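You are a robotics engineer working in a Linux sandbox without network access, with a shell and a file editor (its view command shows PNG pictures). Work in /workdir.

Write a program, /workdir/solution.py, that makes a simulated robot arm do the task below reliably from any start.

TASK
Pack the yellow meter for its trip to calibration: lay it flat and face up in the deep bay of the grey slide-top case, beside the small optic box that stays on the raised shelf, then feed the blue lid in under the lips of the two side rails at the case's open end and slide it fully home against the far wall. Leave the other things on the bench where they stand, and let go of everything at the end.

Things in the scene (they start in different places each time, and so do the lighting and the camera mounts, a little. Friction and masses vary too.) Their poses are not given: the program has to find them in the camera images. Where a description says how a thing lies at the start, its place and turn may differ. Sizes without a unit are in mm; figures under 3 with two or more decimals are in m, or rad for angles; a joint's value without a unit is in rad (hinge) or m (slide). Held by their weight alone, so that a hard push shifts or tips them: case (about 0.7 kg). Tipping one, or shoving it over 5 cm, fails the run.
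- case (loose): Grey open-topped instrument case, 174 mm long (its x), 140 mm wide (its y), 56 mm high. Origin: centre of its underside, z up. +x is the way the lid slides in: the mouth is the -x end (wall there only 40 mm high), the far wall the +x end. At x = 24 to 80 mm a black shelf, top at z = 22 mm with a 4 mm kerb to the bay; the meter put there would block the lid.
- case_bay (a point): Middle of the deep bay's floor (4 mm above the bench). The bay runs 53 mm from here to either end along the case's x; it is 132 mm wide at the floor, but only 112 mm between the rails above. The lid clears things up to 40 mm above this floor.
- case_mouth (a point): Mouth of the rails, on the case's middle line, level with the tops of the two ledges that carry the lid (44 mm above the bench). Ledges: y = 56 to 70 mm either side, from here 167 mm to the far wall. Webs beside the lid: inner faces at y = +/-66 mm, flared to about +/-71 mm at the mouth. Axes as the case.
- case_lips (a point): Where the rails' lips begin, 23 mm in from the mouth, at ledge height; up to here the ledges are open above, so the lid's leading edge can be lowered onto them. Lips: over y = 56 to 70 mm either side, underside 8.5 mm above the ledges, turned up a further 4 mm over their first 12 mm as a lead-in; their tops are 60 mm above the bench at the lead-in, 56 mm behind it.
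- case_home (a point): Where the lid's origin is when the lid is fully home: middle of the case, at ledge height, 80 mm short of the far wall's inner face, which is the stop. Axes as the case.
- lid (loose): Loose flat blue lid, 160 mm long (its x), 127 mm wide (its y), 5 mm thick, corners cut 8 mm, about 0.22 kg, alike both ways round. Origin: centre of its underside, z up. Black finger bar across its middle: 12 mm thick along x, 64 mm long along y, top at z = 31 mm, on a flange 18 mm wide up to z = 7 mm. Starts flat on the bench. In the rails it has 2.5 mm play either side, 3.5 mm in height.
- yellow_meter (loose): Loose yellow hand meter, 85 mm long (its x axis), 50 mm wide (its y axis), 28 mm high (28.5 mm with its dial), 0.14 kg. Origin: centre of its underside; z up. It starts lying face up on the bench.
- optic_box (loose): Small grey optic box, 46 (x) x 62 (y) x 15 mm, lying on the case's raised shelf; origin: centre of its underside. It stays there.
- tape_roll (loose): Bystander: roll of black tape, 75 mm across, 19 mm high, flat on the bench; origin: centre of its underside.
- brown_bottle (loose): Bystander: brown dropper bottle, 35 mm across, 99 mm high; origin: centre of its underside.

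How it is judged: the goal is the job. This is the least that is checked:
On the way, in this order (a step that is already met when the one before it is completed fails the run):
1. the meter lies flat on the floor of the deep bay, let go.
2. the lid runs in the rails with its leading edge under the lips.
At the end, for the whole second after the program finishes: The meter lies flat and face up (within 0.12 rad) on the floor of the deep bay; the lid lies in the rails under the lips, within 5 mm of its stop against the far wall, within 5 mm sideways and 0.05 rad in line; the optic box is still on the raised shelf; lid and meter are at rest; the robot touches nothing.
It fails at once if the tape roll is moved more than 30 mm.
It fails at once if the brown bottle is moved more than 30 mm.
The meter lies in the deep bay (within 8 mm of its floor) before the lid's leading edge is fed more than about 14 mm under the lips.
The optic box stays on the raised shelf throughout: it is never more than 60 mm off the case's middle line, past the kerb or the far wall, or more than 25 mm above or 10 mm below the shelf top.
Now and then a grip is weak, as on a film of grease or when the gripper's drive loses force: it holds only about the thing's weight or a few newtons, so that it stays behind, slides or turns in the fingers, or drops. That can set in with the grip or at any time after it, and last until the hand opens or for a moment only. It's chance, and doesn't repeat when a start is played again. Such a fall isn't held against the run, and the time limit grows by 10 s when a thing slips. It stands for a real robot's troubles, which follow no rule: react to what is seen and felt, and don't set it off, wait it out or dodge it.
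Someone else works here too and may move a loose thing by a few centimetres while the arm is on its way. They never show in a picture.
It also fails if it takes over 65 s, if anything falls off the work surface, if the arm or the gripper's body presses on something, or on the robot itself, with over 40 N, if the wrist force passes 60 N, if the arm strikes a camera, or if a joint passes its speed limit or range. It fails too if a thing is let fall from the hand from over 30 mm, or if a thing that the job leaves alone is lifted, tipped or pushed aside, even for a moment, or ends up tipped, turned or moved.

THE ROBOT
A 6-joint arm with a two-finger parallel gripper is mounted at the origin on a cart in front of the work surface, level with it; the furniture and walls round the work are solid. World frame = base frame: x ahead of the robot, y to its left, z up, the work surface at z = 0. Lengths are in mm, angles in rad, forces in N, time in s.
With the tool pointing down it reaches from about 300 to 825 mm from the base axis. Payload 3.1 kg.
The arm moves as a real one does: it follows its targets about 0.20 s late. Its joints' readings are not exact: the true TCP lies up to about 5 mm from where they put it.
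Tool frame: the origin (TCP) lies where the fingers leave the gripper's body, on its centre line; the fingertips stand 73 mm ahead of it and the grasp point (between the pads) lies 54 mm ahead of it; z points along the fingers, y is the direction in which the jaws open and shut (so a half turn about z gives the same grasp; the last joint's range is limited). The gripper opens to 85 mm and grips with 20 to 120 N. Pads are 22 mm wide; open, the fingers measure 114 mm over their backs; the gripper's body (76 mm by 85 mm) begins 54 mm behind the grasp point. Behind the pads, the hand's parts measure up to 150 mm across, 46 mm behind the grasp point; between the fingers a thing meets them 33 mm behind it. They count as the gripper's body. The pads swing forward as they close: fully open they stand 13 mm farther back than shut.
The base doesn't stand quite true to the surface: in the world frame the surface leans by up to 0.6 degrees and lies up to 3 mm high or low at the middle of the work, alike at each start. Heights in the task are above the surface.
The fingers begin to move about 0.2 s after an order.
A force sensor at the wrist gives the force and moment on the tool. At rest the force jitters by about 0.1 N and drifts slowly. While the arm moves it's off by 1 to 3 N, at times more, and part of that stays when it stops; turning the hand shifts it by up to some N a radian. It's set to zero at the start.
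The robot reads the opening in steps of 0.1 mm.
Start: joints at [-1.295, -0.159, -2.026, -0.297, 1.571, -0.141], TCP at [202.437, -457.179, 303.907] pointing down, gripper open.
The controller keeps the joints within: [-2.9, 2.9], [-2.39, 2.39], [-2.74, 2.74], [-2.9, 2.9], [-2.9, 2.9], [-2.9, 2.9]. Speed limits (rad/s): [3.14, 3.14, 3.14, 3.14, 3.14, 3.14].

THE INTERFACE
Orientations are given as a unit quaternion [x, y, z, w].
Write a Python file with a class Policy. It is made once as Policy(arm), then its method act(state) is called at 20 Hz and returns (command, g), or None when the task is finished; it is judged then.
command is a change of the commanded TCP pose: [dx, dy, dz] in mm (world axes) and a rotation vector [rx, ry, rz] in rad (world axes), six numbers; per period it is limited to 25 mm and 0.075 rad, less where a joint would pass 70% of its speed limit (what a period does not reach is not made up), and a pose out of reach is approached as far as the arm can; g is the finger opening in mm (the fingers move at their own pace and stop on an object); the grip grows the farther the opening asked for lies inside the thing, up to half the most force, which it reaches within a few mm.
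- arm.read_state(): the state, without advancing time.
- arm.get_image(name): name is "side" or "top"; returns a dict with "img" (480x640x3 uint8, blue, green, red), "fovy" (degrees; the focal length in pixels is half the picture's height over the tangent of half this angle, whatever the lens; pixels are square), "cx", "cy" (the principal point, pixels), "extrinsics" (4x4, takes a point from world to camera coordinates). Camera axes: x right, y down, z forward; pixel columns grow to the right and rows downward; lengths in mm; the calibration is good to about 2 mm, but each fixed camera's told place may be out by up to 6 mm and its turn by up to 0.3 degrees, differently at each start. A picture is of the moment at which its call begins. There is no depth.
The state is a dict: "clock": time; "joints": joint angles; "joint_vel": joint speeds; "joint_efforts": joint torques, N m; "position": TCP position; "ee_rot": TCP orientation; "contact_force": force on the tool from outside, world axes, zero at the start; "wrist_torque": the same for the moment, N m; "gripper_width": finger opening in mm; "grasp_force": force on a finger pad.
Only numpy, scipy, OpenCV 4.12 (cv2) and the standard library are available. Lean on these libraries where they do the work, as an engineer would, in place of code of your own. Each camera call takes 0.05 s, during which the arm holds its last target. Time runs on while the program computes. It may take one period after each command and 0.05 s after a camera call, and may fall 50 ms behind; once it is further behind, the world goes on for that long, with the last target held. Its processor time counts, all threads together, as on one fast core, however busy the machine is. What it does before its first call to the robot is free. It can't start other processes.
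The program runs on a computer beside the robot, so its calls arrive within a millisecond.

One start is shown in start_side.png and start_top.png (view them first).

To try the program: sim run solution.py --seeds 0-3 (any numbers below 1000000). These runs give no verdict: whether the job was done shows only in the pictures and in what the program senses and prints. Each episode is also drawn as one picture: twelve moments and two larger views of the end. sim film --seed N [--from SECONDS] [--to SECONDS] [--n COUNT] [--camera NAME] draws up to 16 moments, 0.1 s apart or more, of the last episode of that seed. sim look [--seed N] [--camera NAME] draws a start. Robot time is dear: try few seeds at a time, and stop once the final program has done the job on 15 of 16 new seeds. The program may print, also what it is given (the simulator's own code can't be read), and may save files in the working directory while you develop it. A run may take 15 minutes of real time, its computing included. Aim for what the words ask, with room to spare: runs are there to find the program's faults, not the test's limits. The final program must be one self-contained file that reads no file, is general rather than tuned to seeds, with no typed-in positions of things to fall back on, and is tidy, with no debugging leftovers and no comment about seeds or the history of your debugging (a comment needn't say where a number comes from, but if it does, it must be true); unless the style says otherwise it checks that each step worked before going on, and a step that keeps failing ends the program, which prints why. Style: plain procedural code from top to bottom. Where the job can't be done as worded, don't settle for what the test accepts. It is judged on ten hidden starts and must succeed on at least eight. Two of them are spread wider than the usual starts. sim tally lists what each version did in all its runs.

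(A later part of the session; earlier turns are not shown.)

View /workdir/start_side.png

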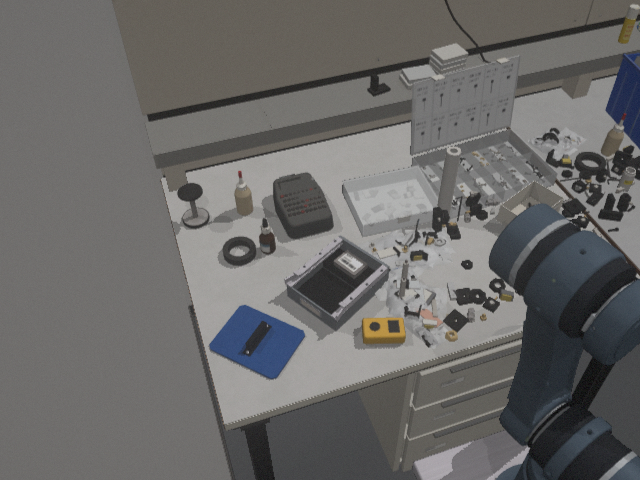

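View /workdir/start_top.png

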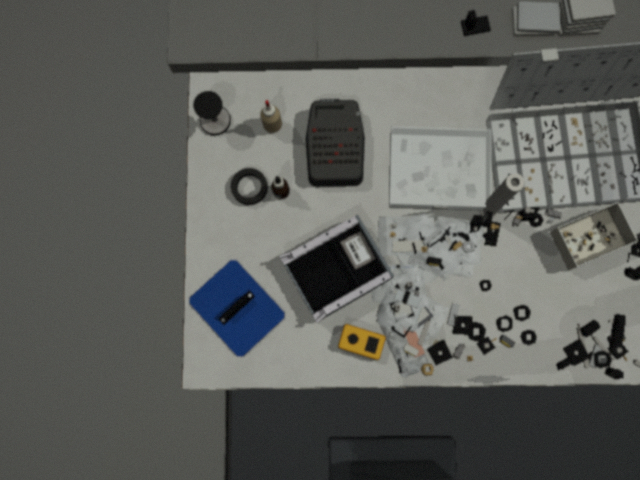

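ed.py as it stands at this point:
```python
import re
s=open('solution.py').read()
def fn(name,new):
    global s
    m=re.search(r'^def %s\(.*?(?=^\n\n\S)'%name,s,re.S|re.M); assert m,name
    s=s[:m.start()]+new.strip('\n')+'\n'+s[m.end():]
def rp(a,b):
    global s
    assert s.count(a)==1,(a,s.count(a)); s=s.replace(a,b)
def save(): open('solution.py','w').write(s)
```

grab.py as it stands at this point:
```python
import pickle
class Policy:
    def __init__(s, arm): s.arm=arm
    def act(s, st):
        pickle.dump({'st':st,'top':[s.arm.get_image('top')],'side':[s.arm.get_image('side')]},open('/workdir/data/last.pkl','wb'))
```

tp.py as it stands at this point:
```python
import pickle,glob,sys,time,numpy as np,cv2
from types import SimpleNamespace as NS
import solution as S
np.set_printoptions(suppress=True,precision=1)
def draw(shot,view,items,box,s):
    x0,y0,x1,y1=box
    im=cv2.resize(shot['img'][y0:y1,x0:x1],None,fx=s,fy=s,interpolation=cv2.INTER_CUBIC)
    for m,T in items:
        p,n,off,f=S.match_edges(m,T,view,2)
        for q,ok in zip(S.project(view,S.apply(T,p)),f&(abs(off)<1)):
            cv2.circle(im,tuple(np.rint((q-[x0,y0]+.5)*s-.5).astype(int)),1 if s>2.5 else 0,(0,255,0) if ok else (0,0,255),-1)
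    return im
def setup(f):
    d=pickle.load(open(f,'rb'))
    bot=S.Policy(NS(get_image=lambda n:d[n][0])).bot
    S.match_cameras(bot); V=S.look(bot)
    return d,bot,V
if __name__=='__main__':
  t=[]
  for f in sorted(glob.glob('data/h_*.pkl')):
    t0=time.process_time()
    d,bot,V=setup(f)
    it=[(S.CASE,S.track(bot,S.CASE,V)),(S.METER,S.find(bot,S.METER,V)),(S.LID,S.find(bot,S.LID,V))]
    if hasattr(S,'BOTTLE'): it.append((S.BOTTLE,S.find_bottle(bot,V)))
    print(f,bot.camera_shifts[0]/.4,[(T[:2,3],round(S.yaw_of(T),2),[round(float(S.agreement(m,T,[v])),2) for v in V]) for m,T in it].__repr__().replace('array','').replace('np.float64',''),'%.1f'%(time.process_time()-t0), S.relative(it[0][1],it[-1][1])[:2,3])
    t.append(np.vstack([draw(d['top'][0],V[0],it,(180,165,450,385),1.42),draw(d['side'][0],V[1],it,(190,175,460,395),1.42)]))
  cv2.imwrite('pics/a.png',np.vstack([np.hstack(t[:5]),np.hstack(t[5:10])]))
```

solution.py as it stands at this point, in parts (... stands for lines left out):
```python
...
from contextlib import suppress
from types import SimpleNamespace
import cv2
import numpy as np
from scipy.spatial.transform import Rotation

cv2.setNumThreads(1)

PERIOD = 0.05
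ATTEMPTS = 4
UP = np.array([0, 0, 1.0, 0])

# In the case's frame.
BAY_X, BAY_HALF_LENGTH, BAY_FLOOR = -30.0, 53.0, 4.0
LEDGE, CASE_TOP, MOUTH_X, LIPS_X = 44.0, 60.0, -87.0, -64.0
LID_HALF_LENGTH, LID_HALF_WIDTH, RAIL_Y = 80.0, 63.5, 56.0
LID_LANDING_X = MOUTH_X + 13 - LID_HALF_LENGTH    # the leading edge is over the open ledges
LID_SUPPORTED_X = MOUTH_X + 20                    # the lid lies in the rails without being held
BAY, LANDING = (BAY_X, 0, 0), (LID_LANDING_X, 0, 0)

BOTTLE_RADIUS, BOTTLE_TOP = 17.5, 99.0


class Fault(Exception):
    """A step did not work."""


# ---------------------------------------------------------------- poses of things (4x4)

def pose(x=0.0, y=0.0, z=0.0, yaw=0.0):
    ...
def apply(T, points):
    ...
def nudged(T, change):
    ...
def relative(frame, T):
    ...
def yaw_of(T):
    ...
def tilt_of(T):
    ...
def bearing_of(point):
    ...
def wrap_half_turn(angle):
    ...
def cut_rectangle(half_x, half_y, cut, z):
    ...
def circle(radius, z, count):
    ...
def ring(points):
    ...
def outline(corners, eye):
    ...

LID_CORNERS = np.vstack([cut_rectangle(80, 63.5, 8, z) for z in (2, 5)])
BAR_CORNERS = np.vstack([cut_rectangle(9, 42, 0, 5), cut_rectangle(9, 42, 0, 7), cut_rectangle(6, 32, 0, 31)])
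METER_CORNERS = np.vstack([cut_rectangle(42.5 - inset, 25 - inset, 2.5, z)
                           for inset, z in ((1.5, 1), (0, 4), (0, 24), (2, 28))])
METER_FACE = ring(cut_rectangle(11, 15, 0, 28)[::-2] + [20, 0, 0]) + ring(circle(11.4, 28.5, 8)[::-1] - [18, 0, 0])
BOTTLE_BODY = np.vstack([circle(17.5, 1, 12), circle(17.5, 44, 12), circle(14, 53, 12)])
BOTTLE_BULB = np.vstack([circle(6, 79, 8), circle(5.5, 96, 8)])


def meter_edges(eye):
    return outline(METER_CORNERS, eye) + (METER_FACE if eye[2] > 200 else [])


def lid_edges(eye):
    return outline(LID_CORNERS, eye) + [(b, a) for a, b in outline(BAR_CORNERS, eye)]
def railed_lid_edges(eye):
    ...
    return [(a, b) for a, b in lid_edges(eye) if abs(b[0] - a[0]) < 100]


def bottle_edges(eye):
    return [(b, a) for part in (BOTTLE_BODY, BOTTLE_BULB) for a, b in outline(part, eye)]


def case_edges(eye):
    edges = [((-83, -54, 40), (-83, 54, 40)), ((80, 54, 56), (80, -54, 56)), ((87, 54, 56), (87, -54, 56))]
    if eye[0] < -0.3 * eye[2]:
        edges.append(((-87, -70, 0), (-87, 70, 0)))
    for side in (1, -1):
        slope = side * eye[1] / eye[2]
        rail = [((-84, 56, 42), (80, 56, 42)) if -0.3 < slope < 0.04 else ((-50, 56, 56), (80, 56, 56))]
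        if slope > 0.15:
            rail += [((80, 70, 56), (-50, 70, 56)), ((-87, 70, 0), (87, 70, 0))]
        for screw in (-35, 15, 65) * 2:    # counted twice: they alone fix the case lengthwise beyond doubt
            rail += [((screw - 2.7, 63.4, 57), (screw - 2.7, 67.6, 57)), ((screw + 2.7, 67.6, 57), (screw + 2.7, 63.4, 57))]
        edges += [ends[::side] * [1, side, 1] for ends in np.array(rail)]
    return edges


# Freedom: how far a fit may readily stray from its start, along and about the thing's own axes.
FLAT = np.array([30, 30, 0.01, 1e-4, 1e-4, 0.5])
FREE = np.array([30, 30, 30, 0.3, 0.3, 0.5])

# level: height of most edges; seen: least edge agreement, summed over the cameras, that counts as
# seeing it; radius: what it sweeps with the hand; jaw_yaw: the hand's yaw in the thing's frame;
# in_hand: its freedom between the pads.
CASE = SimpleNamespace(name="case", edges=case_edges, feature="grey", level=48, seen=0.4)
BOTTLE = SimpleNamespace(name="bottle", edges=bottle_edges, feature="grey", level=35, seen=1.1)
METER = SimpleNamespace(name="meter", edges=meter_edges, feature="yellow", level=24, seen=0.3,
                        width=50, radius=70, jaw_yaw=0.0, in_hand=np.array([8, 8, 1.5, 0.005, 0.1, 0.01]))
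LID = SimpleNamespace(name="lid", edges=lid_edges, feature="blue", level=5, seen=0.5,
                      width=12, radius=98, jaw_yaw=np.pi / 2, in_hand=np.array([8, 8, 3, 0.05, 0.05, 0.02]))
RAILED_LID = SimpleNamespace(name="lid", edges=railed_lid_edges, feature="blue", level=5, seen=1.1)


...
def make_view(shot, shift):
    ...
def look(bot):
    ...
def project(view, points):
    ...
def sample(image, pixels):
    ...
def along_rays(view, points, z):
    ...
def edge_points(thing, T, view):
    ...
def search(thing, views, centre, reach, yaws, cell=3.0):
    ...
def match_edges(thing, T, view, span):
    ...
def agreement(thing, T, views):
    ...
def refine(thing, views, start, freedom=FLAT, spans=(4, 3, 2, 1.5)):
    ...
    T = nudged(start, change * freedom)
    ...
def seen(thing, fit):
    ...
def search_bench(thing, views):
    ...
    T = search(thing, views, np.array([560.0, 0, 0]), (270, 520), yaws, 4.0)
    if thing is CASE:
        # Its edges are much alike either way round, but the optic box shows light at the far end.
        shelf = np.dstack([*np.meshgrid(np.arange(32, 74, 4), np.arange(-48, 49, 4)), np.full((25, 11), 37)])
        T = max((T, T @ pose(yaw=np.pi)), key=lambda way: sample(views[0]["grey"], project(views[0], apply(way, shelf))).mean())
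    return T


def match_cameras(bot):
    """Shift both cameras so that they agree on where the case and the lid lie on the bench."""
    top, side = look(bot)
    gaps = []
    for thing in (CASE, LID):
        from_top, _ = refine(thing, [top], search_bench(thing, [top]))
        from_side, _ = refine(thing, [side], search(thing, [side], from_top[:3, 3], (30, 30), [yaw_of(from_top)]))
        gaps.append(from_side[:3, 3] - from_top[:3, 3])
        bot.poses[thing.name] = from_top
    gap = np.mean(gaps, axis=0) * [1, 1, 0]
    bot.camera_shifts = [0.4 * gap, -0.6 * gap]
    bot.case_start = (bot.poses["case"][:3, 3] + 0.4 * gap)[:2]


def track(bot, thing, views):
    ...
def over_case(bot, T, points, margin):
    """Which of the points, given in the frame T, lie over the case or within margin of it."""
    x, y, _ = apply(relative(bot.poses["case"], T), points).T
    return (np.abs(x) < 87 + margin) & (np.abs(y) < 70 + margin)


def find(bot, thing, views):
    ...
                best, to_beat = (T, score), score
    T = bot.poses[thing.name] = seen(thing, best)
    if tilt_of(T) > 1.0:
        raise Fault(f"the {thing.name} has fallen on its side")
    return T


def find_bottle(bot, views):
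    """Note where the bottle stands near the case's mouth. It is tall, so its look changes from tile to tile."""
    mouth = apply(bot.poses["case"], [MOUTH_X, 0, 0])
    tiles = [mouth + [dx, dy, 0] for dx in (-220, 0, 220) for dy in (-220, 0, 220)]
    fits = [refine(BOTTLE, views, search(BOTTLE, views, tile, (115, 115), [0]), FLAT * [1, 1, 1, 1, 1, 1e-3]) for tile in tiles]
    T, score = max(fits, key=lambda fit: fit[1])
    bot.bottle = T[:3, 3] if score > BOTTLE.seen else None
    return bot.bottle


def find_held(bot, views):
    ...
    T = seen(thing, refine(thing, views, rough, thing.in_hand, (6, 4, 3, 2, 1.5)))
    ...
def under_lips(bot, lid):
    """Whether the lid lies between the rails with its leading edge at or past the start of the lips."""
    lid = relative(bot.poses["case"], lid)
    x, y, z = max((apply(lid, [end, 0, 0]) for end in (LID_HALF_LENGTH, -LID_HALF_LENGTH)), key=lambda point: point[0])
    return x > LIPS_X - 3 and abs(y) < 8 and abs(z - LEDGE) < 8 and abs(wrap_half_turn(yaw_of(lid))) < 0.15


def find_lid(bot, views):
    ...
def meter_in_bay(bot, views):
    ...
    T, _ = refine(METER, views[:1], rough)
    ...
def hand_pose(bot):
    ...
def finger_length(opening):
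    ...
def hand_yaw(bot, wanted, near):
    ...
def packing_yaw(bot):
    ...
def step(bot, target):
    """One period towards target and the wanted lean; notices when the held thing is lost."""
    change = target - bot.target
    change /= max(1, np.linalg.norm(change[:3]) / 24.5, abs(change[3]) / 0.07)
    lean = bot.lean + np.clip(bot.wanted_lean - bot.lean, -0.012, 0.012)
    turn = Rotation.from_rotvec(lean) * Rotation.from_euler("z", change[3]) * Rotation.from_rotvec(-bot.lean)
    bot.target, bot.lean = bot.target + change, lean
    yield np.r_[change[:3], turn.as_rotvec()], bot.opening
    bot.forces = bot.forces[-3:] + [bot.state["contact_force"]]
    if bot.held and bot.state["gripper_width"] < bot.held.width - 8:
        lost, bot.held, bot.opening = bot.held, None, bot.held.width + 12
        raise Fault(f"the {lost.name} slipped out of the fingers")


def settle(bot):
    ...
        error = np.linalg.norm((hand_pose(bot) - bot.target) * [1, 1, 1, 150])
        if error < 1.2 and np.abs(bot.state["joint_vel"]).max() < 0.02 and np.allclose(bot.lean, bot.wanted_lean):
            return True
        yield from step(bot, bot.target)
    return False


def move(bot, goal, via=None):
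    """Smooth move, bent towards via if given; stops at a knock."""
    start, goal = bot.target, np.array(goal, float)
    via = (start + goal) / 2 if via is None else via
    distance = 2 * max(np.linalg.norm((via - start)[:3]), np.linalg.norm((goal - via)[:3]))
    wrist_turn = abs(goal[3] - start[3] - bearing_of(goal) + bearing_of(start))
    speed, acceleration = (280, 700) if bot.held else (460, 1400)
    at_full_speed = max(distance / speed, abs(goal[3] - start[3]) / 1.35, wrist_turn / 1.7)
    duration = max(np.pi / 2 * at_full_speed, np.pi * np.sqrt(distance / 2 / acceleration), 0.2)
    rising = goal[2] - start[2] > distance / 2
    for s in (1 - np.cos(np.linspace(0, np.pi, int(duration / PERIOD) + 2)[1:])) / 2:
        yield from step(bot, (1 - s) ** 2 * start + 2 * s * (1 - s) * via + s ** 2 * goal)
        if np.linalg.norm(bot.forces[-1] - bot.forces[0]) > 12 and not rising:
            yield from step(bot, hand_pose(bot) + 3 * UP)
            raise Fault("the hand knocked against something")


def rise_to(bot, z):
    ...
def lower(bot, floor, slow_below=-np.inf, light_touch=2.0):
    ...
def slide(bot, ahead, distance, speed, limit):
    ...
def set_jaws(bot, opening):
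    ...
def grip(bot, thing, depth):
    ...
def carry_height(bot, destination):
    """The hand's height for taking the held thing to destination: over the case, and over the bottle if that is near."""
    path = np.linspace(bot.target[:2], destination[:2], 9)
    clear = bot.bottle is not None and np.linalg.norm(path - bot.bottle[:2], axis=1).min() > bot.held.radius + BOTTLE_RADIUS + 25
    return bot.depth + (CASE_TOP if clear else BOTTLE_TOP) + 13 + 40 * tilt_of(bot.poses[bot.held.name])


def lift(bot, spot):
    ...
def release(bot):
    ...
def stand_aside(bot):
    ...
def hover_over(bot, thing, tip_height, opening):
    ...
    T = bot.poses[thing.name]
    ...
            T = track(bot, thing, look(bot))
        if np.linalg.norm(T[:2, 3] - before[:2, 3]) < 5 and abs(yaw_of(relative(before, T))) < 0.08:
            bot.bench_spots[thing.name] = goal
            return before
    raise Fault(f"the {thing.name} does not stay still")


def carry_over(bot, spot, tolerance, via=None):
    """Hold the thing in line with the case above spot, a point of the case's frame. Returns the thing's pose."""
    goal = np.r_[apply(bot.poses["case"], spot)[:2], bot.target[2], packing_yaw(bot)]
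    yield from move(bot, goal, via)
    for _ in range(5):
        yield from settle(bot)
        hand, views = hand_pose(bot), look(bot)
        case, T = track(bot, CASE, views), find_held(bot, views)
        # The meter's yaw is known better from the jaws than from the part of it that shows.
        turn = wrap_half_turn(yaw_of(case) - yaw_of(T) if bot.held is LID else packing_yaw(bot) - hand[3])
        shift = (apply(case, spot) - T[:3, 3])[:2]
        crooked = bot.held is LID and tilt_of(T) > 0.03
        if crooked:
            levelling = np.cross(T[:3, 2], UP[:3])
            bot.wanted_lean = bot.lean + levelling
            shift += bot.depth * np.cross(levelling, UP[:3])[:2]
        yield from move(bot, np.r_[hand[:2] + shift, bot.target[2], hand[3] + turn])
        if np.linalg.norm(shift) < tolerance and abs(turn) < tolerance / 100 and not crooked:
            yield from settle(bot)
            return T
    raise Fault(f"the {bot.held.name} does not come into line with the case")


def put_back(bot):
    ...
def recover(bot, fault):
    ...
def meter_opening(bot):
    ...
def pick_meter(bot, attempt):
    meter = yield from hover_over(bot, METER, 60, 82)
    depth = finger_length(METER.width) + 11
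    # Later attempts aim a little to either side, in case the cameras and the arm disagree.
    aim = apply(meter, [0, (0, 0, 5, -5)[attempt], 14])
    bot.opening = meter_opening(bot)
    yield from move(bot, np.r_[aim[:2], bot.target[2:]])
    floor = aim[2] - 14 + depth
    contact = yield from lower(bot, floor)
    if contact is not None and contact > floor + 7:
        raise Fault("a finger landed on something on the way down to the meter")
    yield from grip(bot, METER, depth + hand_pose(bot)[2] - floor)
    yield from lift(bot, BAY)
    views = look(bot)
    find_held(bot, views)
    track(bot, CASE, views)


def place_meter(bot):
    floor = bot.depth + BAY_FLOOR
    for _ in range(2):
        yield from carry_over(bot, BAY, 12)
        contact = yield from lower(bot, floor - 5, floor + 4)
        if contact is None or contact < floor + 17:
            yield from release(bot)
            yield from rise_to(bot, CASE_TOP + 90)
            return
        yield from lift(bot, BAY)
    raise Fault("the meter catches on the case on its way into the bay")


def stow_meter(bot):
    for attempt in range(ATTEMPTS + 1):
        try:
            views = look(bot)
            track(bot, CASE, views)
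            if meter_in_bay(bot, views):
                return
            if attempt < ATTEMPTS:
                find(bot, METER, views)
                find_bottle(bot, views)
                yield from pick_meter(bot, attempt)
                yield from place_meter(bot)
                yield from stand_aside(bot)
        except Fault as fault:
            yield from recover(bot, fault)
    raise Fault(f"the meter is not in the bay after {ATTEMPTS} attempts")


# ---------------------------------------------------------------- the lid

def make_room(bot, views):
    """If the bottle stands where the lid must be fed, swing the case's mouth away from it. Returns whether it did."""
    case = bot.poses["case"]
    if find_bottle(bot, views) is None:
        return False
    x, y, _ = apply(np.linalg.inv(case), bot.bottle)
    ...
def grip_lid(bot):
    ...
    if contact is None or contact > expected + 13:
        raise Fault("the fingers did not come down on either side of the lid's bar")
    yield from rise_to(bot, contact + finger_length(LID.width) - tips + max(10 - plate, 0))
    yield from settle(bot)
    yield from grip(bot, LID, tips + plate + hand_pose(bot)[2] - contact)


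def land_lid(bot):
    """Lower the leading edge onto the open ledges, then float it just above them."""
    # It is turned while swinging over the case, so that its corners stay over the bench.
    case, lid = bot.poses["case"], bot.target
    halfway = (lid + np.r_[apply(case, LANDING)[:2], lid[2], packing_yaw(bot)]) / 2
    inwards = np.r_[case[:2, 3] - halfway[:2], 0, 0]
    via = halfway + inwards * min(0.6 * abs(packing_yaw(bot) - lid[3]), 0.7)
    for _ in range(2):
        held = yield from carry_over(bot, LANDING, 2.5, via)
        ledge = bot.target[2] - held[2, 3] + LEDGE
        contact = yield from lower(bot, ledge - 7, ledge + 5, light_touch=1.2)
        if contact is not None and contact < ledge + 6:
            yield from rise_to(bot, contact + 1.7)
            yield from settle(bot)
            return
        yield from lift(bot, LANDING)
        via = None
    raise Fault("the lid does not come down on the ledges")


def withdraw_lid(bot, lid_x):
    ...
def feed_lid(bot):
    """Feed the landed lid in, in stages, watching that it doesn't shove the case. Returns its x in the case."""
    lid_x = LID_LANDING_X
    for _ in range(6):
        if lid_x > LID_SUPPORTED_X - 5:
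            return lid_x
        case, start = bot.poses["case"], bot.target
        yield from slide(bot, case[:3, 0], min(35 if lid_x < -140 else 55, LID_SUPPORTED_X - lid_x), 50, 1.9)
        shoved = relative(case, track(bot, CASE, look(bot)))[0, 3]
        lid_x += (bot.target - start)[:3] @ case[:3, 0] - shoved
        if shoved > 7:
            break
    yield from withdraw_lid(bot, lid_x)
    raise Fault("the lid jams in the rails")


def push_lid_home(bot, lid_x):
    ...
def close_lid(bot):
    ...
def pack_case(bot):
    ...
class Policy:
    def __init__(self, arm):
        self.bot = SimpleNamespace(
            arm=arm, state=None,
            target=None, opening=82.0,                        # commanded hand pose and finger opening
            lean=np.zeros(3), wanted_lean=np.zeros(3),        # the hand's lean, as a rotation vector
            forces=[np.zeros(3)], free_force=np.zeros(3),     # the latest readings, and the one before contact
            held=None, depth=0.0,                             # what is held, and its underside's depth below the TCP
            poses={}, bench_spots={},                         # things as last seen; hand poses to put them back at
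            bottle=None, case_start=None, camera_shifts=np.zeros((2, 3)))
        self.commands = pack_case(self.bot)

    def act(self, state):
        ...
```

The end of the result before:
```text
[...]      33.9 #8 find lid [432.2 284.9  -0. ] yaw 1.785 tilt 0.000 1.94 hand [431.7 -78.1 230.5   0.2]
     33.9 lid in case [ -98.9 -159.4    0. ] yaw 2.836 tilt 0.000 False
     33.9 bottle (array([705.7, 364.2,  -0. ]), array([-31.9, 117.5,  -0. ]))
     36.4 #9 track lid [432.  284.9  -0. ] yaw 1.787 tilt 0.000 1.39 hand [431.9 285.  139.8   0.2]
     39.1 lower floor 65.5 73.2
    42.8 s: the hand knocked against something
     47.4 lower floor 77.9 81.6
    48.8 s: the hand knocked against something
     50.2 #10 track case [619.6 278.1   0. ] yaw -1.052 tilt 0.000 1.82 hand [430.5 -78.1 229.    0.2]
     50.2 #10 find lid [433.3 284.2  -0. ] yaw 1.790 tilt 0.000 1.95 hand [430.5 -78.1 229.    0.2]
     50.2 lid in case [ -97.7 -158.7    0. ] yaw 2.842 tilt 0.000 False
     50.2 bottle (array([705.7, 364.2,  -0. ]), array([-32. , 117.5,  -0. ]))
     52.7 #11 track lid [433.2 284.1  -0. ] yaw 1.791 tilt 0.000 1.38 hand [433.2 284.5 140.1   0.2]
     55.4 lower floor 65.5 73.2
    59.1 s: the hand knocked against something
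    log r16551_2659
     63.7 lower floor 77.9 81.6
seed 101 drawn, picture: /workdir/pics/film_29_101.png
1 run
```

```bash
cd /workdir; python3 -c "
import pickle,numpy as np,solution as S
from scipy.spatial.transform import Rotation as R
np.set_printoptions(suppress=True,precision=1)
log,shots=pickle.load(open('data/r16551_2659.pkl','rb'))
for l in log:
  if 26.2<l['clock']<27.2 or 48.3<l['clock']<49:
    y=S.yaw_of(R.from_quat(l['ee_rot']).as_matrix());T=S.pose(*l['position'],y-np.pi/2)
    print('%.2f'%l['clock'],l['position'],l['target'][:3],'%.2f ymax %.1f'%(y,S.apply(T,S.LID_CORNERS)[:,1].max()),l['contact_force'],l['wrist_torque'],l['gripper_width'])
"; sim film --seed 101 --from 26 --to 27 --n 4
```

```text
26.23 [489.5 324.5 157.3] [519.  367.2 154.9] 0.32 ymax 417.9 [-2.4 -4.4 -3.1] [ 0.1 -0.  -0.2] 10.53
26.27 [497.4 331.3 157.3] [524.4 375.3 154.9] 0.34 ymax 425.1 [-2.5 -4.9 -3.2] [ 0.1 -0.1 -0.2] 10.53
26.32 [505.2 338.1 157.3] [529.  383.  154.9] 0.36 ymax 432.4 [-2.6 -4.9 -3.4] [ 0.1 -0.  -0.2] 10.53
26.38 [512.7 345.  157.3] [532.9 390.  154.9] 0.37 ymax 439.7 [-1.8 -5.1 -2.8] [ 0.1 -0.1 -0.2] 10.53
26.43 [519.4 352.2 157.2] [536.1 396.3 154.9] 0.39 ymax 447.4 [-0.3 -6.4 -2.1] [-0.3 -0.2 -0.2] 10.53
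26.48 [524.9 360.6 157.1] [538.7 401.7 154.9] 0.41 ymax 456.1 [-1.1 -4.5 -2.3] [ 0.1 -0.  -0.2] 10.53
26.52 [529.9 368.2 157.1] [540.7 406.1 154.9] 0.43 ymax 464.0 [-1.  -4.5 -2.2] [ 0.1 -0.1 -0.2] 10.53
26.57 [534.3 375.3 157. ] [542.1 409.2 154.9] 0.44 ymax 471.3 [-2.1 -4.2 -2.6] [ 0.1 -0.1 -0.2] 10.53
26.62 [538.1 381.8 156.9] [542.9 411.2 154.9] 0.46 ymax 478.1 [-2.4 -4.8 -3.4] [ 0.1 -0.1 -0.2] 10.53
26.68 [541.6 386.  156.6] [541.7 387.1 159.3] 0.47 ymax 482.5 [ -5.2 -21.3   1.2] [-3.3  0.5 -0.2] 10.66
26.73 [545.7 386.6 154.9] [541.7 387.1 159.9] 0.48 ymax 483.2 [ -3.3 -25.5  -0.1] [-3.8  0.5 -0.1] 10.66
26.77 [547.  386.9 153.9] [541.7 387.1 161.3] 0.48 ymax 483.6 [ -2.1 -25.4  -1.4] [-3.9  0.1 -0.3] 10.66
26.82 [547.2 386.8 154.3] [541.7 387.1 163. ] 0.48 ymax 483.4 [ -3.  -17.1  -3.8] [-2.7  0.2 -0.2] 10.53
26.88 [547.7 386.1 154.8] [541.7 387.1 164.4] 0.48 ymax 482.6 [-2.6 -9.7 -5.4] [-0.9  0.  -0.3] 10.53
26.93 [548.3 385.5 157.6] [541.7 387.1 164.9] 0.48 ymax 482.0 [-2.6 -7.6 -2.6] [-0.4 -0.  -0.2] 10.53
26.98 [548.3 385.  160.2] [541.1 386.5 164.9] 0.47 ymax 481.6 [-1.6 -6.4 -1.8] [-0.1 -0.1 -0.2] 10.53
27.02 [547.3 384.9 161.7] [539.2 384.9 164.9] 0.47 ymax 481.5 [-1.5 -6.5 -2.5] [-0.2 -0.1 -0.3] 10.53
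27.07 [546.3 384.8 162.7] [536.2 382.1 164.9] 0.47 ymax 481.3 [-1.5 -5.  -2.9] [ 0.  -0.  -0.2] 10.53
27.12 [545.3 384.4 163.5] [532.  378.3 164.9] 0.47 ymax 480.9 [-1.7 -4.6 -2.7] [ 0.1 -0.  -0.2] 10.53
27.18 [543.7 383.6 164. ] [526.9 373.5 164.9] 0.47 ymax 480.1 [-1.7 -4.3 -2.5] [ 0.1 -0.1 -0.2] 10.53
48.34 [429.6 283.6 124.4] [432.2 283.7 150.5] 0.21 ymax 373.6 [-2.4 -3.8  0.5] [ 0.1 -0.  -0.2] 22.49
48.39 [429.9 283.7 131.9] [432.2 280.  152. ] 0.21 ymax 373.7 [-2.2 -4.1  1.2] [ 0.1 -0.  -0.2] 22.49
48.44 [429.9 283.7 137.4] [432.2 273.9 154.5] 0.21 ymax 373.7 [-2.1 -3.7  1.1] [ 0.1 -0.  -0.2] 22.49
48.49 [429.6 283.3 141.2] [432.2 265.5 157.8] 0.21 ymax 373.2 [-2.1 -3.5 -0.4] [ 0.1 -0.  -0.2] 22.49
48.54 [429.3 282.3 144.4] [432.2 254.9 161.9] 0.21 ymax 372.2 [-3.3 -3.7 -0.5] [ 0.1 -0.  -0.2] 22.49
48.59 [429.5 280.9 148.4] [432.2 242.2 166.6] 0.22 ymax 371.0 [-2.5 -3.6 -1.7] [ 0.1 -0.  -0.2] 22.49
48.64 [430.2 278.9 153.8] [432.2 227.7 171.8] 0.22 ymax 369.1 [-7.2  6.5  0.7] [ 1.   0.4 -0.2] 22.49
48.69 [431.9 270.7 158.2] [432.3 211.4 177.4] 0.22 ymax 360.8 [-1.7 -4.4  0. ] [ 0.1 -0.1 -0.2] 22.49
48.74 [432.1 261.6 161.8] [432.3 193.7 183.1] 0.22 ymax 351.7 [-1.3 -4.1 -0.3] [ 0.1 -0.  -0.2] 22.49
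48.79 [432.2 251.1 166.2] [432.2 217.5 177.4] 0.22 ymax 341.2 [-1.4 -3.8 -0.8] [ 0.1 -0.1 -0.2] 22.49
48.84 [432.6 238.2 171.2] [432.2 216.  178. ] 0.22 ymax 328.3 [-2.5 -4.2 -0.4] [ 0.1  0.  -0.2] 22.49
48.89 [434.6 225.4 176. ] [432.2 211.5 179.8] 0.21 ymax 315.2 [-3.3 -4.8  1.2] [ 0.   0.  -0.2] 22.49
48.94 [436.3 217.5 178.3] [432.2 204.1 182.8] 0.20 ymax 307.1 [ 0.9 -9.5  0.7] [-0.3 -0.2 -0.2] 22.49
48.99 [433.8 218.  178.5] [432.3 193.9 186.7] 0.21 ymax 307.9 [-2.4 -3.5 -0.2] [ 0.1 -0.  -0.2] 22.49
picture: /workdir/pics/part_0_101.png
```

```bash
cd /workdir; sim tally | cut -c1-260; cat > te.py <<'E'
from tp import *
for f in sorted(glob.glob('data/h_*.pkl'))+sorted(glob.glob('data/g_*.pkl')):
  d,bot,V=setup(f);C=S.track(bot,S.CASE,V)
  xs=np.arange(380,800,6.);ys=C[1,3]+np.arange(90,450,1.)
  g=S.sample(V[0]['grey'],S.project(V[0],np.dstack([*np.meshgrid(xs,ys),np.zeros((len(ys),len(xs)))])))
  fall=np.median(g[:-8]-g[8:],axis=1);k=np.argmax(fall);o=fall.copy();o[max(k-14,0):k+14]=0
  rows=ys[4+k-15+np.argmax((g[:-8]-g[8:])[max(k-15,0):k+15],axis=0)]
  print(f[5:14],'edge %.1f fall %.2f next %.2f'%(ys[k+4],fall[k],o.max()),np.median(rows[:15]).round(),np.median(rows[-15:]).round(),'need %.0f'%S.apply(C,S.LID_CORNERS+[-154,0,0])[:,1].max())
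E
python3 te.py
```

```text
version 1, grab.py: 8 runs, on seeds 0-7; peak wrist force 0 N, highest fall 0 mm, largest shift of a thing to be left alone 1 mm
version 2, ex1.py: 1 runs, on seeds 1; peak wrist force 50 N, highest fall 0 mm, largest shift of a thing to be left alone 0 mm
version 3, dev.py: 2 runs, on seeds 2-3; peak wrist force 11 N, highest fall 0 mm, largest shift of a thing to be left alone 0 mm
version 4, dev4.py: 1 runs, on seeds 4; peak wrist force 12 N, highest fall 3 mm, largest shift of a thing to be left alone 0 mm
version 5, dev5.py: 1 runs, on seeds 5; peak wrist force 7 N, highest fall 13 mm, largest shift of a thing to be left alone 0 mm
version 6, dev4.py: 1 runs, on seeds 4; peak wrist force 12 N, highest fall 1 mm, largest shift of a thing to be left alone 0 mm
version 7, dev6.py: 1 runs, on seeds 6; peak wrist force 12 N, highest fall 0 mm, largest shift of a thing to be left alone 0 mm
version 8, grab.py: 10 runs, on seeds 101,110-112,114,117,128,130,132,138; peak wrist force 0 N, highest fall 0 mm, largest shift of a thing to be left alone 0 mm
version 9, dev.py: 3 runs, on seeds 111-112,130; peak wrist force 9 N, highest fall 0 mm, largest shift of a thing to be left alone 0 mm
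version 10, dev.py: 1 runs, on seeds 101; peak wrist force 20 N, highest fall 0 mm, largest shift of a thing to be left alone 0 mm
The program as it stands hasn't run.
h_101.pkl edge 455.1 fall 0.54 next 0.00 455.0 456.0 need 509
h_110.pkl edge 453.4 fall 0.53 next 0.01 454.0 453.0 need 331
h_111.pkl edge 451.0 fall 0.38 next 0.02 452.0 450.0 need 305
h_112.pkl edge 458.7 fall 0.51 next 0.01 459.0 460.0 need 460
h_114.pkl edge 455.7 fall 0.66 next 0.00 456.0 456.0 need 376
h_117.pkl edge 459.4 fall 0.32 next 0.01 457.0 458.0 need 320
h_128.pkl edge 459.0 fall 0.57 next 0.01 458.0 459.0 need 308
h_130.pkl edge 459.1 fall 0.54 next 0.01 459.0 459.0 need 427
h_132.pkl edge 456.5 fall 0.47 next 0.01 457.0 457.0 need 272
h_138.pkl edge 454.7 fall 0.49 next 0.01 455.0 456.0 need 334
g_1799214 edge 459.7 fall 0.47 next 0.00 460.0 460.0 need 439
g_1799214 edge 463.2 fall 0.62 next 0.01 462.0 463.0 need 432
g_1799214 edge 454.2 fall 0.55 next 0.01 454.0 454.0 need 410
g_1799214 edge 459.6 fall 0.49 next 0.00 461.0 460.0 need 479
g_1799214 edge 458.2 fall 0.66 next 0.00 458.0 456.0 need 412
g_1799214 edge 458.4 fall 0.61 next 0.01 457.0 458.0 need 387
g_1799214 edge 457.6 fall 0.64 next 0.01 458.0 457.0 need 443
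g_1799214 edge 459.8 fall 0.64 next 0.01 460.0 461.0 need 483
```

```bash
cd /workdir; cat > e7.py <<'E'
from ed import *
import ed,re
a=ed.s.index("# In the case's frame.");b=ed.s.index("class Fault")
ed.s=ed.s[:a]+'''CASE_HALF, LID_HALF = np.array([87.0, 70.0]), np.array([80.0, 63.5])    # half length, half width
BOTTLE_TOP = 99.0
OVERHANG = 19.0          # how far the lid may pass the bench's left edge; a wall stands about 25 mm beyond it
CASE_SHIFT_LIMIT = 36.0  # how far the case may be slid to make room for the lid

# In the case's frame.
BAY_X, BAY_HALF_LENGTH, BAY_FLOOR = -30.0, 53.0, 4.0
LEDGE, CASE_TOP, MOUTH_X, LIPS_X = 44.0, 60.0, -87.0, -64.0
RAIL_Y, RAIL_WIDTH = 63.0, 14.0
LID_LANDING_X = MOUTH_X + 14 - LID_HALF[0]    # the leading edge is over the open ledges
LID_SUPPORTED_X = MOUTH_X + 20                # the lid lies in the rails without being held
BAY, LANDING = (BAY_X, 0, 0), (LID_LANDING_X, 0, 0)


'''+ed.s[b:]
rp("for end in (LID_HALF_LENGTH, -LID_HALF_LENGTH)","for end in (LID_HALF[0], -LID_HALF[0])")
rp('''def case_edges(eye):''','''def tape_edges(eye):
    return [(b, a) for a, b in outline(TAPE_ROLL, eye)]


def case_edges(eye):''')
rp("circle(5.5, 96, 8)])\n","circle(5.5, 96, 8)])\nTAPE_ROLL = np.vstack([circle(37.5, 0, 24), circle(37.5, 19, 24)])\n")
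rp("level=35, seen=1.1)\n","level=35, seen=1.1, radius=17.5)\nTAPE = SimpleNamespace(name=\"tape\", edges=tape_edges, feature=\"grey\", level=10, seen=1.1, radius=37.5)\n")
rp("radius: what it sweeps with the hand;","radius: the room it takes;")
rp('''    x, y, _ = apply(relative(bot.poses["case"], T), points).T
    return (np.abs(x) < 87 + margin) & (np.abs(y) < 70 + margin)
''','''    return (np.abs(apply(relative(bot.poses["case"], T), points)[:, :2]) < CASE_HALF + margin).all(axis=1)
''')
fn('find_bottle','''
def find_bystander(bot, thing, views):
    """Where the bottle or the tape stands (x, y), or None if it doesn't show near the case."""
    mouth = apply(bot.poses["case"], [MOUTH_X, 0, 0])
    tiles = [mouth + [dx, dy, 0] for dx in (-220, 0, 220) for dy in (-220, 0, 220)]    # its outline changes with its place
    fits = [refine(thing, views, search(thing, views, tile, (115, 115), [0]), FLAT * [1, 1, 1, 1, 1, 1e-3]) for tile in tiles]
    T, score = max(fits, key=lambda fit: fit[1])
    return T[:2, 3] if score > thing.seen else None


def find_bench_edge(bot, top_view):
    """The y of the bench's left edge: the sharpest fall in brightness that runs all along x."""
    x, y = bot.poses["case"][:2, 3]
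    xs, ys = x + np.arange(-180, 200, 6), y + np.arange(60, 520)
    grey = sample(top_view["grey"], project(top_view, np.dstack([*np.meshgrid(xs, ys), np.zeros((len(ys), len(xs)))])))
    fall = np.median(grey[:-8] - grey[8:], axis=1)
    return ys[np.argmax(fall) + 4] if fall.max() > 0.12 else np.inf
''')
fn('track','''
def track(bot, thing, views, pushes=()):
    """Pose of a level thing: where it was last seen, moved some centimetres, or pushed along its x by one of pushes."""
    last = bot.poses[thing.name]
    same, *others = (refine(thing, views, last @ pose(push), FLAT * [0.1, 0.1, 1, 1, 1, 0.05], (2, 2, 1.5))
                     for push in (0, *pushes))
    if not pushes:
        yaws = yaw_of(last) + np.arange(-0.56, 0.57, 0.08)
        others = [refine(thing, views, search(thing, views, last[:3, 3], (70, 70), yaws))]
    moved = max(others, key=lambda fit: fit[1])
    bot.poses[thing.name] = seen(thing, moved if moved[1] > same[1] + 0.08 else same)
    return bot.poses[thing.name]
''')
rp("track(bot, CASE, look(bot)))[0, 3]","track(bot, CASE, look(bot), range(6, 55, 6)))[0, 3]")
rp("        if np.linalg.norm(bot.forces[-1] - bot.forces[0]) > 12 and not rising:","        if np.linalg.norm(np.array(bot.forces[-2:]) - bot.forces[0], axis=1).min() > 9 and not rising:")
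rp("bot.forces = bot.forces[-3:] +","bot.forces = bot.forces[-4:] +")
rp('''def move(bot, goal, via=None):
    """Smooth move, bent towards via if given; stops at a knock."""
''','''def curve(start, via, goal, s):
    return (1 - s) ** 2 * start + 2 * s * (1 - s) * via + s ** 2 * goal


def move(bot, goal, via=None, least_time=0.2):
    """Smooth move, bent towards via if given; stops at a knock."""
''')
rp("acceleration), 0.2)","acceleration), least_time)")
rp("step(bot, (1 - s) ** 2 * start + 2 * s * (1 - s) * via + s ** 2 * goal)","step(bot, curve(start, via, goal, s))")
rp("np.linalg.norm(path - bot.bottle[:2], axis=1).min() > bot.held.radius + BOTTLE_RADIUS + 25","np.linalg.norm(path - bot.bottle, axis=1).min() > bot.held.radius + BOTTLE.radius + 25")
rp('''def carry_over(bot, spot, tolerance, via=None):
    """Hold the thing in line with the case above spot, a point of the case's frame. Returns the thing's pose."""
    goal = np.r_[apply(bot.poses["case"], spot)[:2], bot.target[2], packing_yaw(bot)]
    yield from move(bot, goal, via)
''','''def above(bot, spot):
    """The hand pose, at the present height, for packing at spot, a point of the case's frame."""
    return np.r_[apply(bot.poses["case"], spot)[:2], bot.target[2], packing_yaw(bot)]


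def line_up(bot, spot, tolerance):
    """Bring the held thing into line with the case, above spot. Returns the thing's pose."""
''')
rp('''        # The meter's yaw is known''','''        if bot.held is LID and feed_room(bot, *case[:2, 3], yaw_of(case)) < -3:
            raise Fault("the case has been moved to where the lid has no room")
        # The meter's yaw is known''')
rp("        yield from carry_over(bot, BAY, 12)\n","        yield from move(bot, above(bot, BAY))\n        yield from line_up(bot, BAY, 12)\n")
rp("                find_bottle(bot, views)\n","                bot.bottle = find_bystander(bot, BOTTLE, views)\n")
ed.s=re.sub(r'def make_room.*?(?=def grip_lid)','',ed.s,flags=re.S)
rp('''# ---------------------------------------------------------------- the lid
''','''# ---------------------------------------------------------------- room to feed the lid
# Here x, y and yaw may be arrays of candidate poses.

def distance_to_rectangle(point, x, y, yaw, half, centre=0.0):
    """From point to a rectangle centred at centre on the x axis of the pose; negative inside it."""
    dx, dy = point[0] - x, point[1] - y
    along = np.abs(dx * np.cos(yaw) + dy * np.sin(yaw) - centre) - half[0]
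    across = np.abs(dy * np.cos(yaw) - dx * np.sin(yaw)) - half[1]
    return np.hypot(np.maximum(along, 0), np.maximum(across, 0)) + np.minimum(np.maximum(along, across), 0)


def wall_room(bot, lid_y, lid_yaw):
    """How much farther to the left a lid so placed may go."""
    reach = np.max([x * np.sin(lid_yaw) + y * np.cos(lid_yaw) for x, y, _ in LID_CORNERS[:8]], axis=0)
    return bot.bench_edge + OVERHANG - lid_y - reach


def feed_room(bot, x, y, yaw):
    """Room to spare, from the wall and the bottle, round a lid at the mouth of a case so placed."""
    room = wall_room(bot, y + LID_LANDING_X * np.sin(yaw), yaw)
    if bot.bottle is None:
        return room
    return np.minimum(room, distance_to_rectangle(bot.bottle, x, y, yaw, LID_HALF, LID_LANDING_X) - BOTTLE.radius - 4)


def plan_case_shift(bot, views):
    """The least change of the case's pose that leaves room for the lid and disturbs no bystander."""
    case = bot.poses["case"]
    now = np.array([*case[:2, 3], yaw_of(case)])[:, None]
    changes = np.reshape(np.meshgrid(np.arange(-36, 37, 3), np.arange(-36, 37, 3), np.arange(-0.6, 0.61, 0.03)), (3, -1))
    places = now + changes
    allowed = np.hypot(*(places[:2] - bot.case_start[:, None])) < CASE_SHIFT_LIMIT
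    for thing, point in ((BOTTLE, bot.bottle), (TAPE, find_bystander(bot, TAPE, views))):
        if point is not None:
            least = min(distance_to_rectangle(point, *now, CASE_HALF)[0] - 0.5, thing.radius + 18)
            for share in (0.33, 0.67, 1):
                allowed &= distance_to_rectangle(point, *(now + share * changes), CASE_HALF) > least
    lid_rim = apply(bot.poses["lid"], edge_points(LID, bot.poses["lid"], views[0])[0][::4])
    lid_gap = np.min([distance_to_rectangle(point, *places, CASE_HALF) for point in lid_rim], axis=0)
    room = feed_room(bot, *places)
    cost = np.hypot(*changes[:2]) + 70 * np.abs(changes[2]) + 1.5 * np.maximum(12 - lid_gap, 0) + 20 * np.maximum(7 - room, 0)
    allowed &= room > 0
    if not allowed.any():
        raise Fault("there is no room to feed the lid, even with the case shifted")
    x, y, yaw = places[:, np.argmin(np.where(allowed, cost, np.inf))]
    return pose(x, y, 0, yaw)


def shift_case(bot, wanted):
    """Slide the case over the bench to the wanted pose by the rail that is farther from the bottle."""
    case = bot.poses["case"]
    side = -1 if bot.bottle is None else -np.sign((bot.bottle - case[:2, 3]) @ case[:2, 1])
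    rail, bot.opening = [-5, side * RAIL_Y, 0], 46
    tips = finger_length(bot.opening)
    goal = np.r_[apply(case, rail)[:2], CASE_TOP + 8 + tips, hand_yaw(bot, yaw_of(case), bot.target[3])]
    yield from move(bot, goal, np.r_[goal[:2], bot.target[2], (goal[3] + bot.target[3]) / 2])
    yield from settle(bot)
    if (yield from lower(bot, LEDGE + tips)) is not None:
        raise Fault("a finger landed on the case's rail")
    yield from set_jaws(bot, RAIL_WIDTH - 12)
    try:
        if abs(bot.state["gripper_width"] - RAIL_WIDTH) > 6:
            raise Fault("the fingers missed the case's rail")
        goal = np.r_[apply(wanted, rail)[:2], bot.target[2], goal[3] + yaw_of(relative(case, wanted))]
        yield from move(bot, goal, least_time=1.1)
        yield from settle(bot)
    except Fault:
        yield from set_jaws(bot, RAIL_WIDTH + 12)
        raise
    yield from set_jaws(bot, RAIL_WIDTH + 12)
    bot.poses["case"] = wanted


# ---------------------------------------------------------------- the lid
''')
a=ed.s.index("    # It is turned while swinging");b=ed.s.index("        ledge = bot.target[2]")
ed.s=ed.s[:a]+'''    for _ in range(2):
        yield from carry_lid(bot)
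        held = yield from line_up(bot, LANDING, 2.5)
'''+ed.s[b:]
rp("        via = None\n","")
rp('''def land_lid(bot):''','''def carry_lid(bot):
    """Take the lid to the mouth on a curve that keeps its corners off the wall."""
    def room(hand):
        return wall_room(bot, hand[1], hand[3] - LID.jaw_yaw)

    start, goal = bot.target, above(bot, LANDING)
    goal[1] -= max(10 - room(goal), 0)    # short of the wall, until the lid has been seen in the hand
    via = (start + goal) / 2
    least = min(room(start), room(goal), 15) - 1
    while min(room(curve(start, via, goal, s)) for s in np.linspace(0, 1, 21)) < least:
        via[1] -= 10
    yield from move(bot, goal, via)


def land_lid(bot):''')
fn('close_lid','''
def insert_lid(bot, lid, entered):
    """Take the lid from where it is (lid: its pose in the case's frame) to the stop."""
    lid_x = lid[0, 3]
    yield from grip_lid(bot)
    if not entered or lid_x < MOUTH_X:
        if entered:
            yield from rise_to(bot, bot.target[2] + LEDGE - lid[2, 3])
            yield from withdraw_lid(bot, lid_x)
        yield from lift(bot, LANDING)
        yield from land_lid(bot)
        lid_x = yield from feed_lid(bot)
    yield from push_lid_home(bot, lid_x)


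def close_lid(bot):
    for attempt in range(ATTEMPTS + 1):
        try:
            views = look(bot)
            case = track(bot, CASE, views)
            lid = relative(case, find_lid(bot, views))
            entered = under_lips(bot, bot.poses["lid"])
            if entered and lid[0, 3] > -2.5:
                return
            if attempt < ATTEMPTS:
                bot.bottle = find_bystander(bot, BOTTLE, views)
                if entered or feed_room(bot, *case[:2, 3], yaw_of(case)) > -1:
                    yield from insert_lid(bot, lid, entered)
                else:
                    print(f"{bot.state['clock']:.1f} s: sliding the case aside to make room for the lid")
                    yield from shift_case(bot, plan_case_shift(bot, views))
                yield from stand_aside(bot)
        except Fault as fault:
            yield from recover(bot, fault)
    raise Fault(f"the lid is not home after {ATTEMPTS} attempts")
''')
rp("+ 0.4 * gap)[:2]\n","+ 0.4 * gap)[:2]\n    bot.bench_edge = find_bench_edge(bot, top) + 0.4 * gap[1]\n")
rp("def match_cameras(bot):\n    \"\"\"Shift both cameras so that they agree on where the case and the lid lie on the bench.\"\"\"","def survey(bot):\n    \"\"\"Find the case and the bench's edge, and shift both cameras so that they agree on where things lie.\"\"\"")
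rp("        match_cameras(bot)","        survey(bot)")
rp("bottle=None, case_start=None, camera","bottle=None, case_start=None, bench_edge=None, camera")
rp("ATTEMPTS = 4","ATTEMPTS = 5")
rp("(0, 0, 5, -5)[attempt]","(0, 0, 5, -5, 0)[attempt]")
save()
h=open('hooks.py').read()
a=h.index('_fb=');b=h.index('_P=Policy')
h=h[:a]+'''_fb=find_bystander
def find_bystander(bot,t,v):
    r=_fb(bot,t,v);c=bot.poses['case']
    if VERB or r is None: print(_t(),t.name,r,'room %.1f'%feed_room(bot,*c[:2,3],yaw_of(c)))
    return r
_pc=plan_case_shift
def plan_case_shift(bot,v):
    r=_pc(bot,v);print('plan',_f(bot.poses['case']),'->',_f(r));return r
'''+h[b:]
open('hooks.py','w').write(h)
E
python3 e7.py; sed -i 's/S.match_cameras/S.survey/; /hasattr(S,.BOTTLE/d' tp.py
for s in 103 107 139; do sim run grab.py --seeds $s >/dev/null; mv data/last.pkl data/h_$s.pkl; done
cat > tpl.py <<'E'
from tp import *
t=[]
for f in sorted(glob.glob('data/h_*.pkl'))+sorted(glob.glob('data/g_*.pkl')):
  d,bot,V=setup(f);C=S.track(bot,S.CASE,V);L=S.find(bot,S.LID,V);bot.bottle=S.find_bystander(bot,S.BOTTLE,V);tape=S.find_bystander(bot,S.TAPE,V)
  r=S.feed_room(bot,*C[:2,3],S.yaw_of(C));print(f[5:14],bot.bottle,tape,'edge %.0f room %.0f'%(bot.bench_edge,r),C[:2,3],round(S.yaw_of(C),2))
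  if r<-1:
    t0=time.process_time();W=S.plan_case_shift(bot,V);print('   ->',(W-C)[:2,3],round(S.yaw_of(W)-S.yaw_of(C),2),S.feed_room(bot,*W[:2,3],S.yaw_of(W)),time.process_time()-t0)
    im=cv2.resize(d['top'][0]['img'][140:400,150:410],None,fx=2.4,fy=2.4)
    for P,c in((S.apply(W,S.cut_rectangle(87,70,0,30)),(0,255,0)),(S.apply(W,S.cut_rectangle(80,63.5,8,30)+[-153,0,0]),(255,255,0)),(np.array([[300,bot.bench_edge+25,30],[800,bot.bench_edge+25,30]]),(0,0,255))):
      cv2.polylines(im,[((S.project(V[0],P)-[150,140])*2.4).astype(np.int32)],True,c,1)
    t.append(im)
t+=[t[0]*0]*(6-len(t));cv2.imwrite('pics/a.png',np.vstack([np.hstack(t[:3]),np.hstack(t[3:6])]))
E
OMP_NUM_THREADS=1 python3 tpl.py
```

View /workdir/pics/a.png

```text
h_101.pkl [705.8 364.3] [776.3 303.1] edge 456 room -33 [619.6 278.1] -1.05
   -> [ 3. -9.] 0.33 9.671721628949854 0.37217131499999967
h_103.pkl [788.2 247.6] [767.3 331.5] edge 468 room -37 [598.4 294.8] -1.04
   -> [0. 0.] 0.42 9.42943161675828 0.38725528700000034
h_107.pkl [783.7 281.6] [779.  339.2] edge 456 room -57 [626.2 307.4] -0.98
   -> [  3. -18.] 0.39 7.786910889989514 0.33618471299999975
h_110.pkl [736.9 277. ] [722.  348.1] edge 454 room 143 [506.5  97.4] -1.1
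h_111.pkl [787.9 237.9] [756.3 311.9] edge 451 room 166 [511.1  76. ] -1.02
h_112.pkl [639.9 366.8] [749.2 310.9] edge 459 room -7 [594.3 219.7] -1.34
   -> [0. 0.] 0.12 8.292187568699319 0.3753544990000002
h_114.pkl [696.1 186.8] [754.6 280.7] edge 456 room 99 [526.5 163.7] -0.85
h_117.pkl [758.8 231.1] [777.7 326.7] edge 459 room 159 [551.4  82.4] -1.17
h_128.pkl [763.9 265.9] [740.4 361.7] edge 459 room 170 [521.4  86. ] -0.95
h_130.pkl [703.2 267.9] [766.  319.5] edge 459 room 52 [584.8 191.1] -1.14
h_132.pkl [742.9 239.4] [711.4 324.5] edge 457 room 204 [514.2  56.5] -0.88
h_138.pkl [625.5 317.5] [740.2 292.6] edge 455 room 79 [577.1 118.7] -0.88
h_139.pkl [765.8 250.2] [731.8 331.6] edge 455 room -19 [600.2 254. ] -1.31
   -> [  0. -27.] 0.0 7.624110651230964 0.3916273290000021
g_1799214 [755.3 234.5] [710.9 303.8] edge 460 room 41 [569.4 223.7] -0.88
g_1799214 [755.1 242.4] [719.7 350.1] edge 463 room 52 [590.8 191.2] -1.3
g_1799214 [754.5 264.7] [742.7 329. ] edge 454 room 63 [592.3 179.2] -1.06
g_1799214 [740.5 231.1] [759.7 314.5] edge 460 room 1 [609.6 238.6] -1.34
g_1799214 [730.  276.5] [760.3 345.9] edge 458 room 66 [591.6 171.2] -1.31
g_1799214 [784.6 262.6] [736.  331.2] edge 458 room 90 [607.4 156.4] -1.05
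g_1799214 [754.  231.8] [715.5 344.5] edge 458 room 35 [590.1 204.6] -1.21
g_1799214 [746.9 232. ] [775.  351.8] edge 460 room -3 [592.6 243.8] -1.23
   -> [  0. -12.] 0.0 8.773156610601546 0.4103149390000027
```

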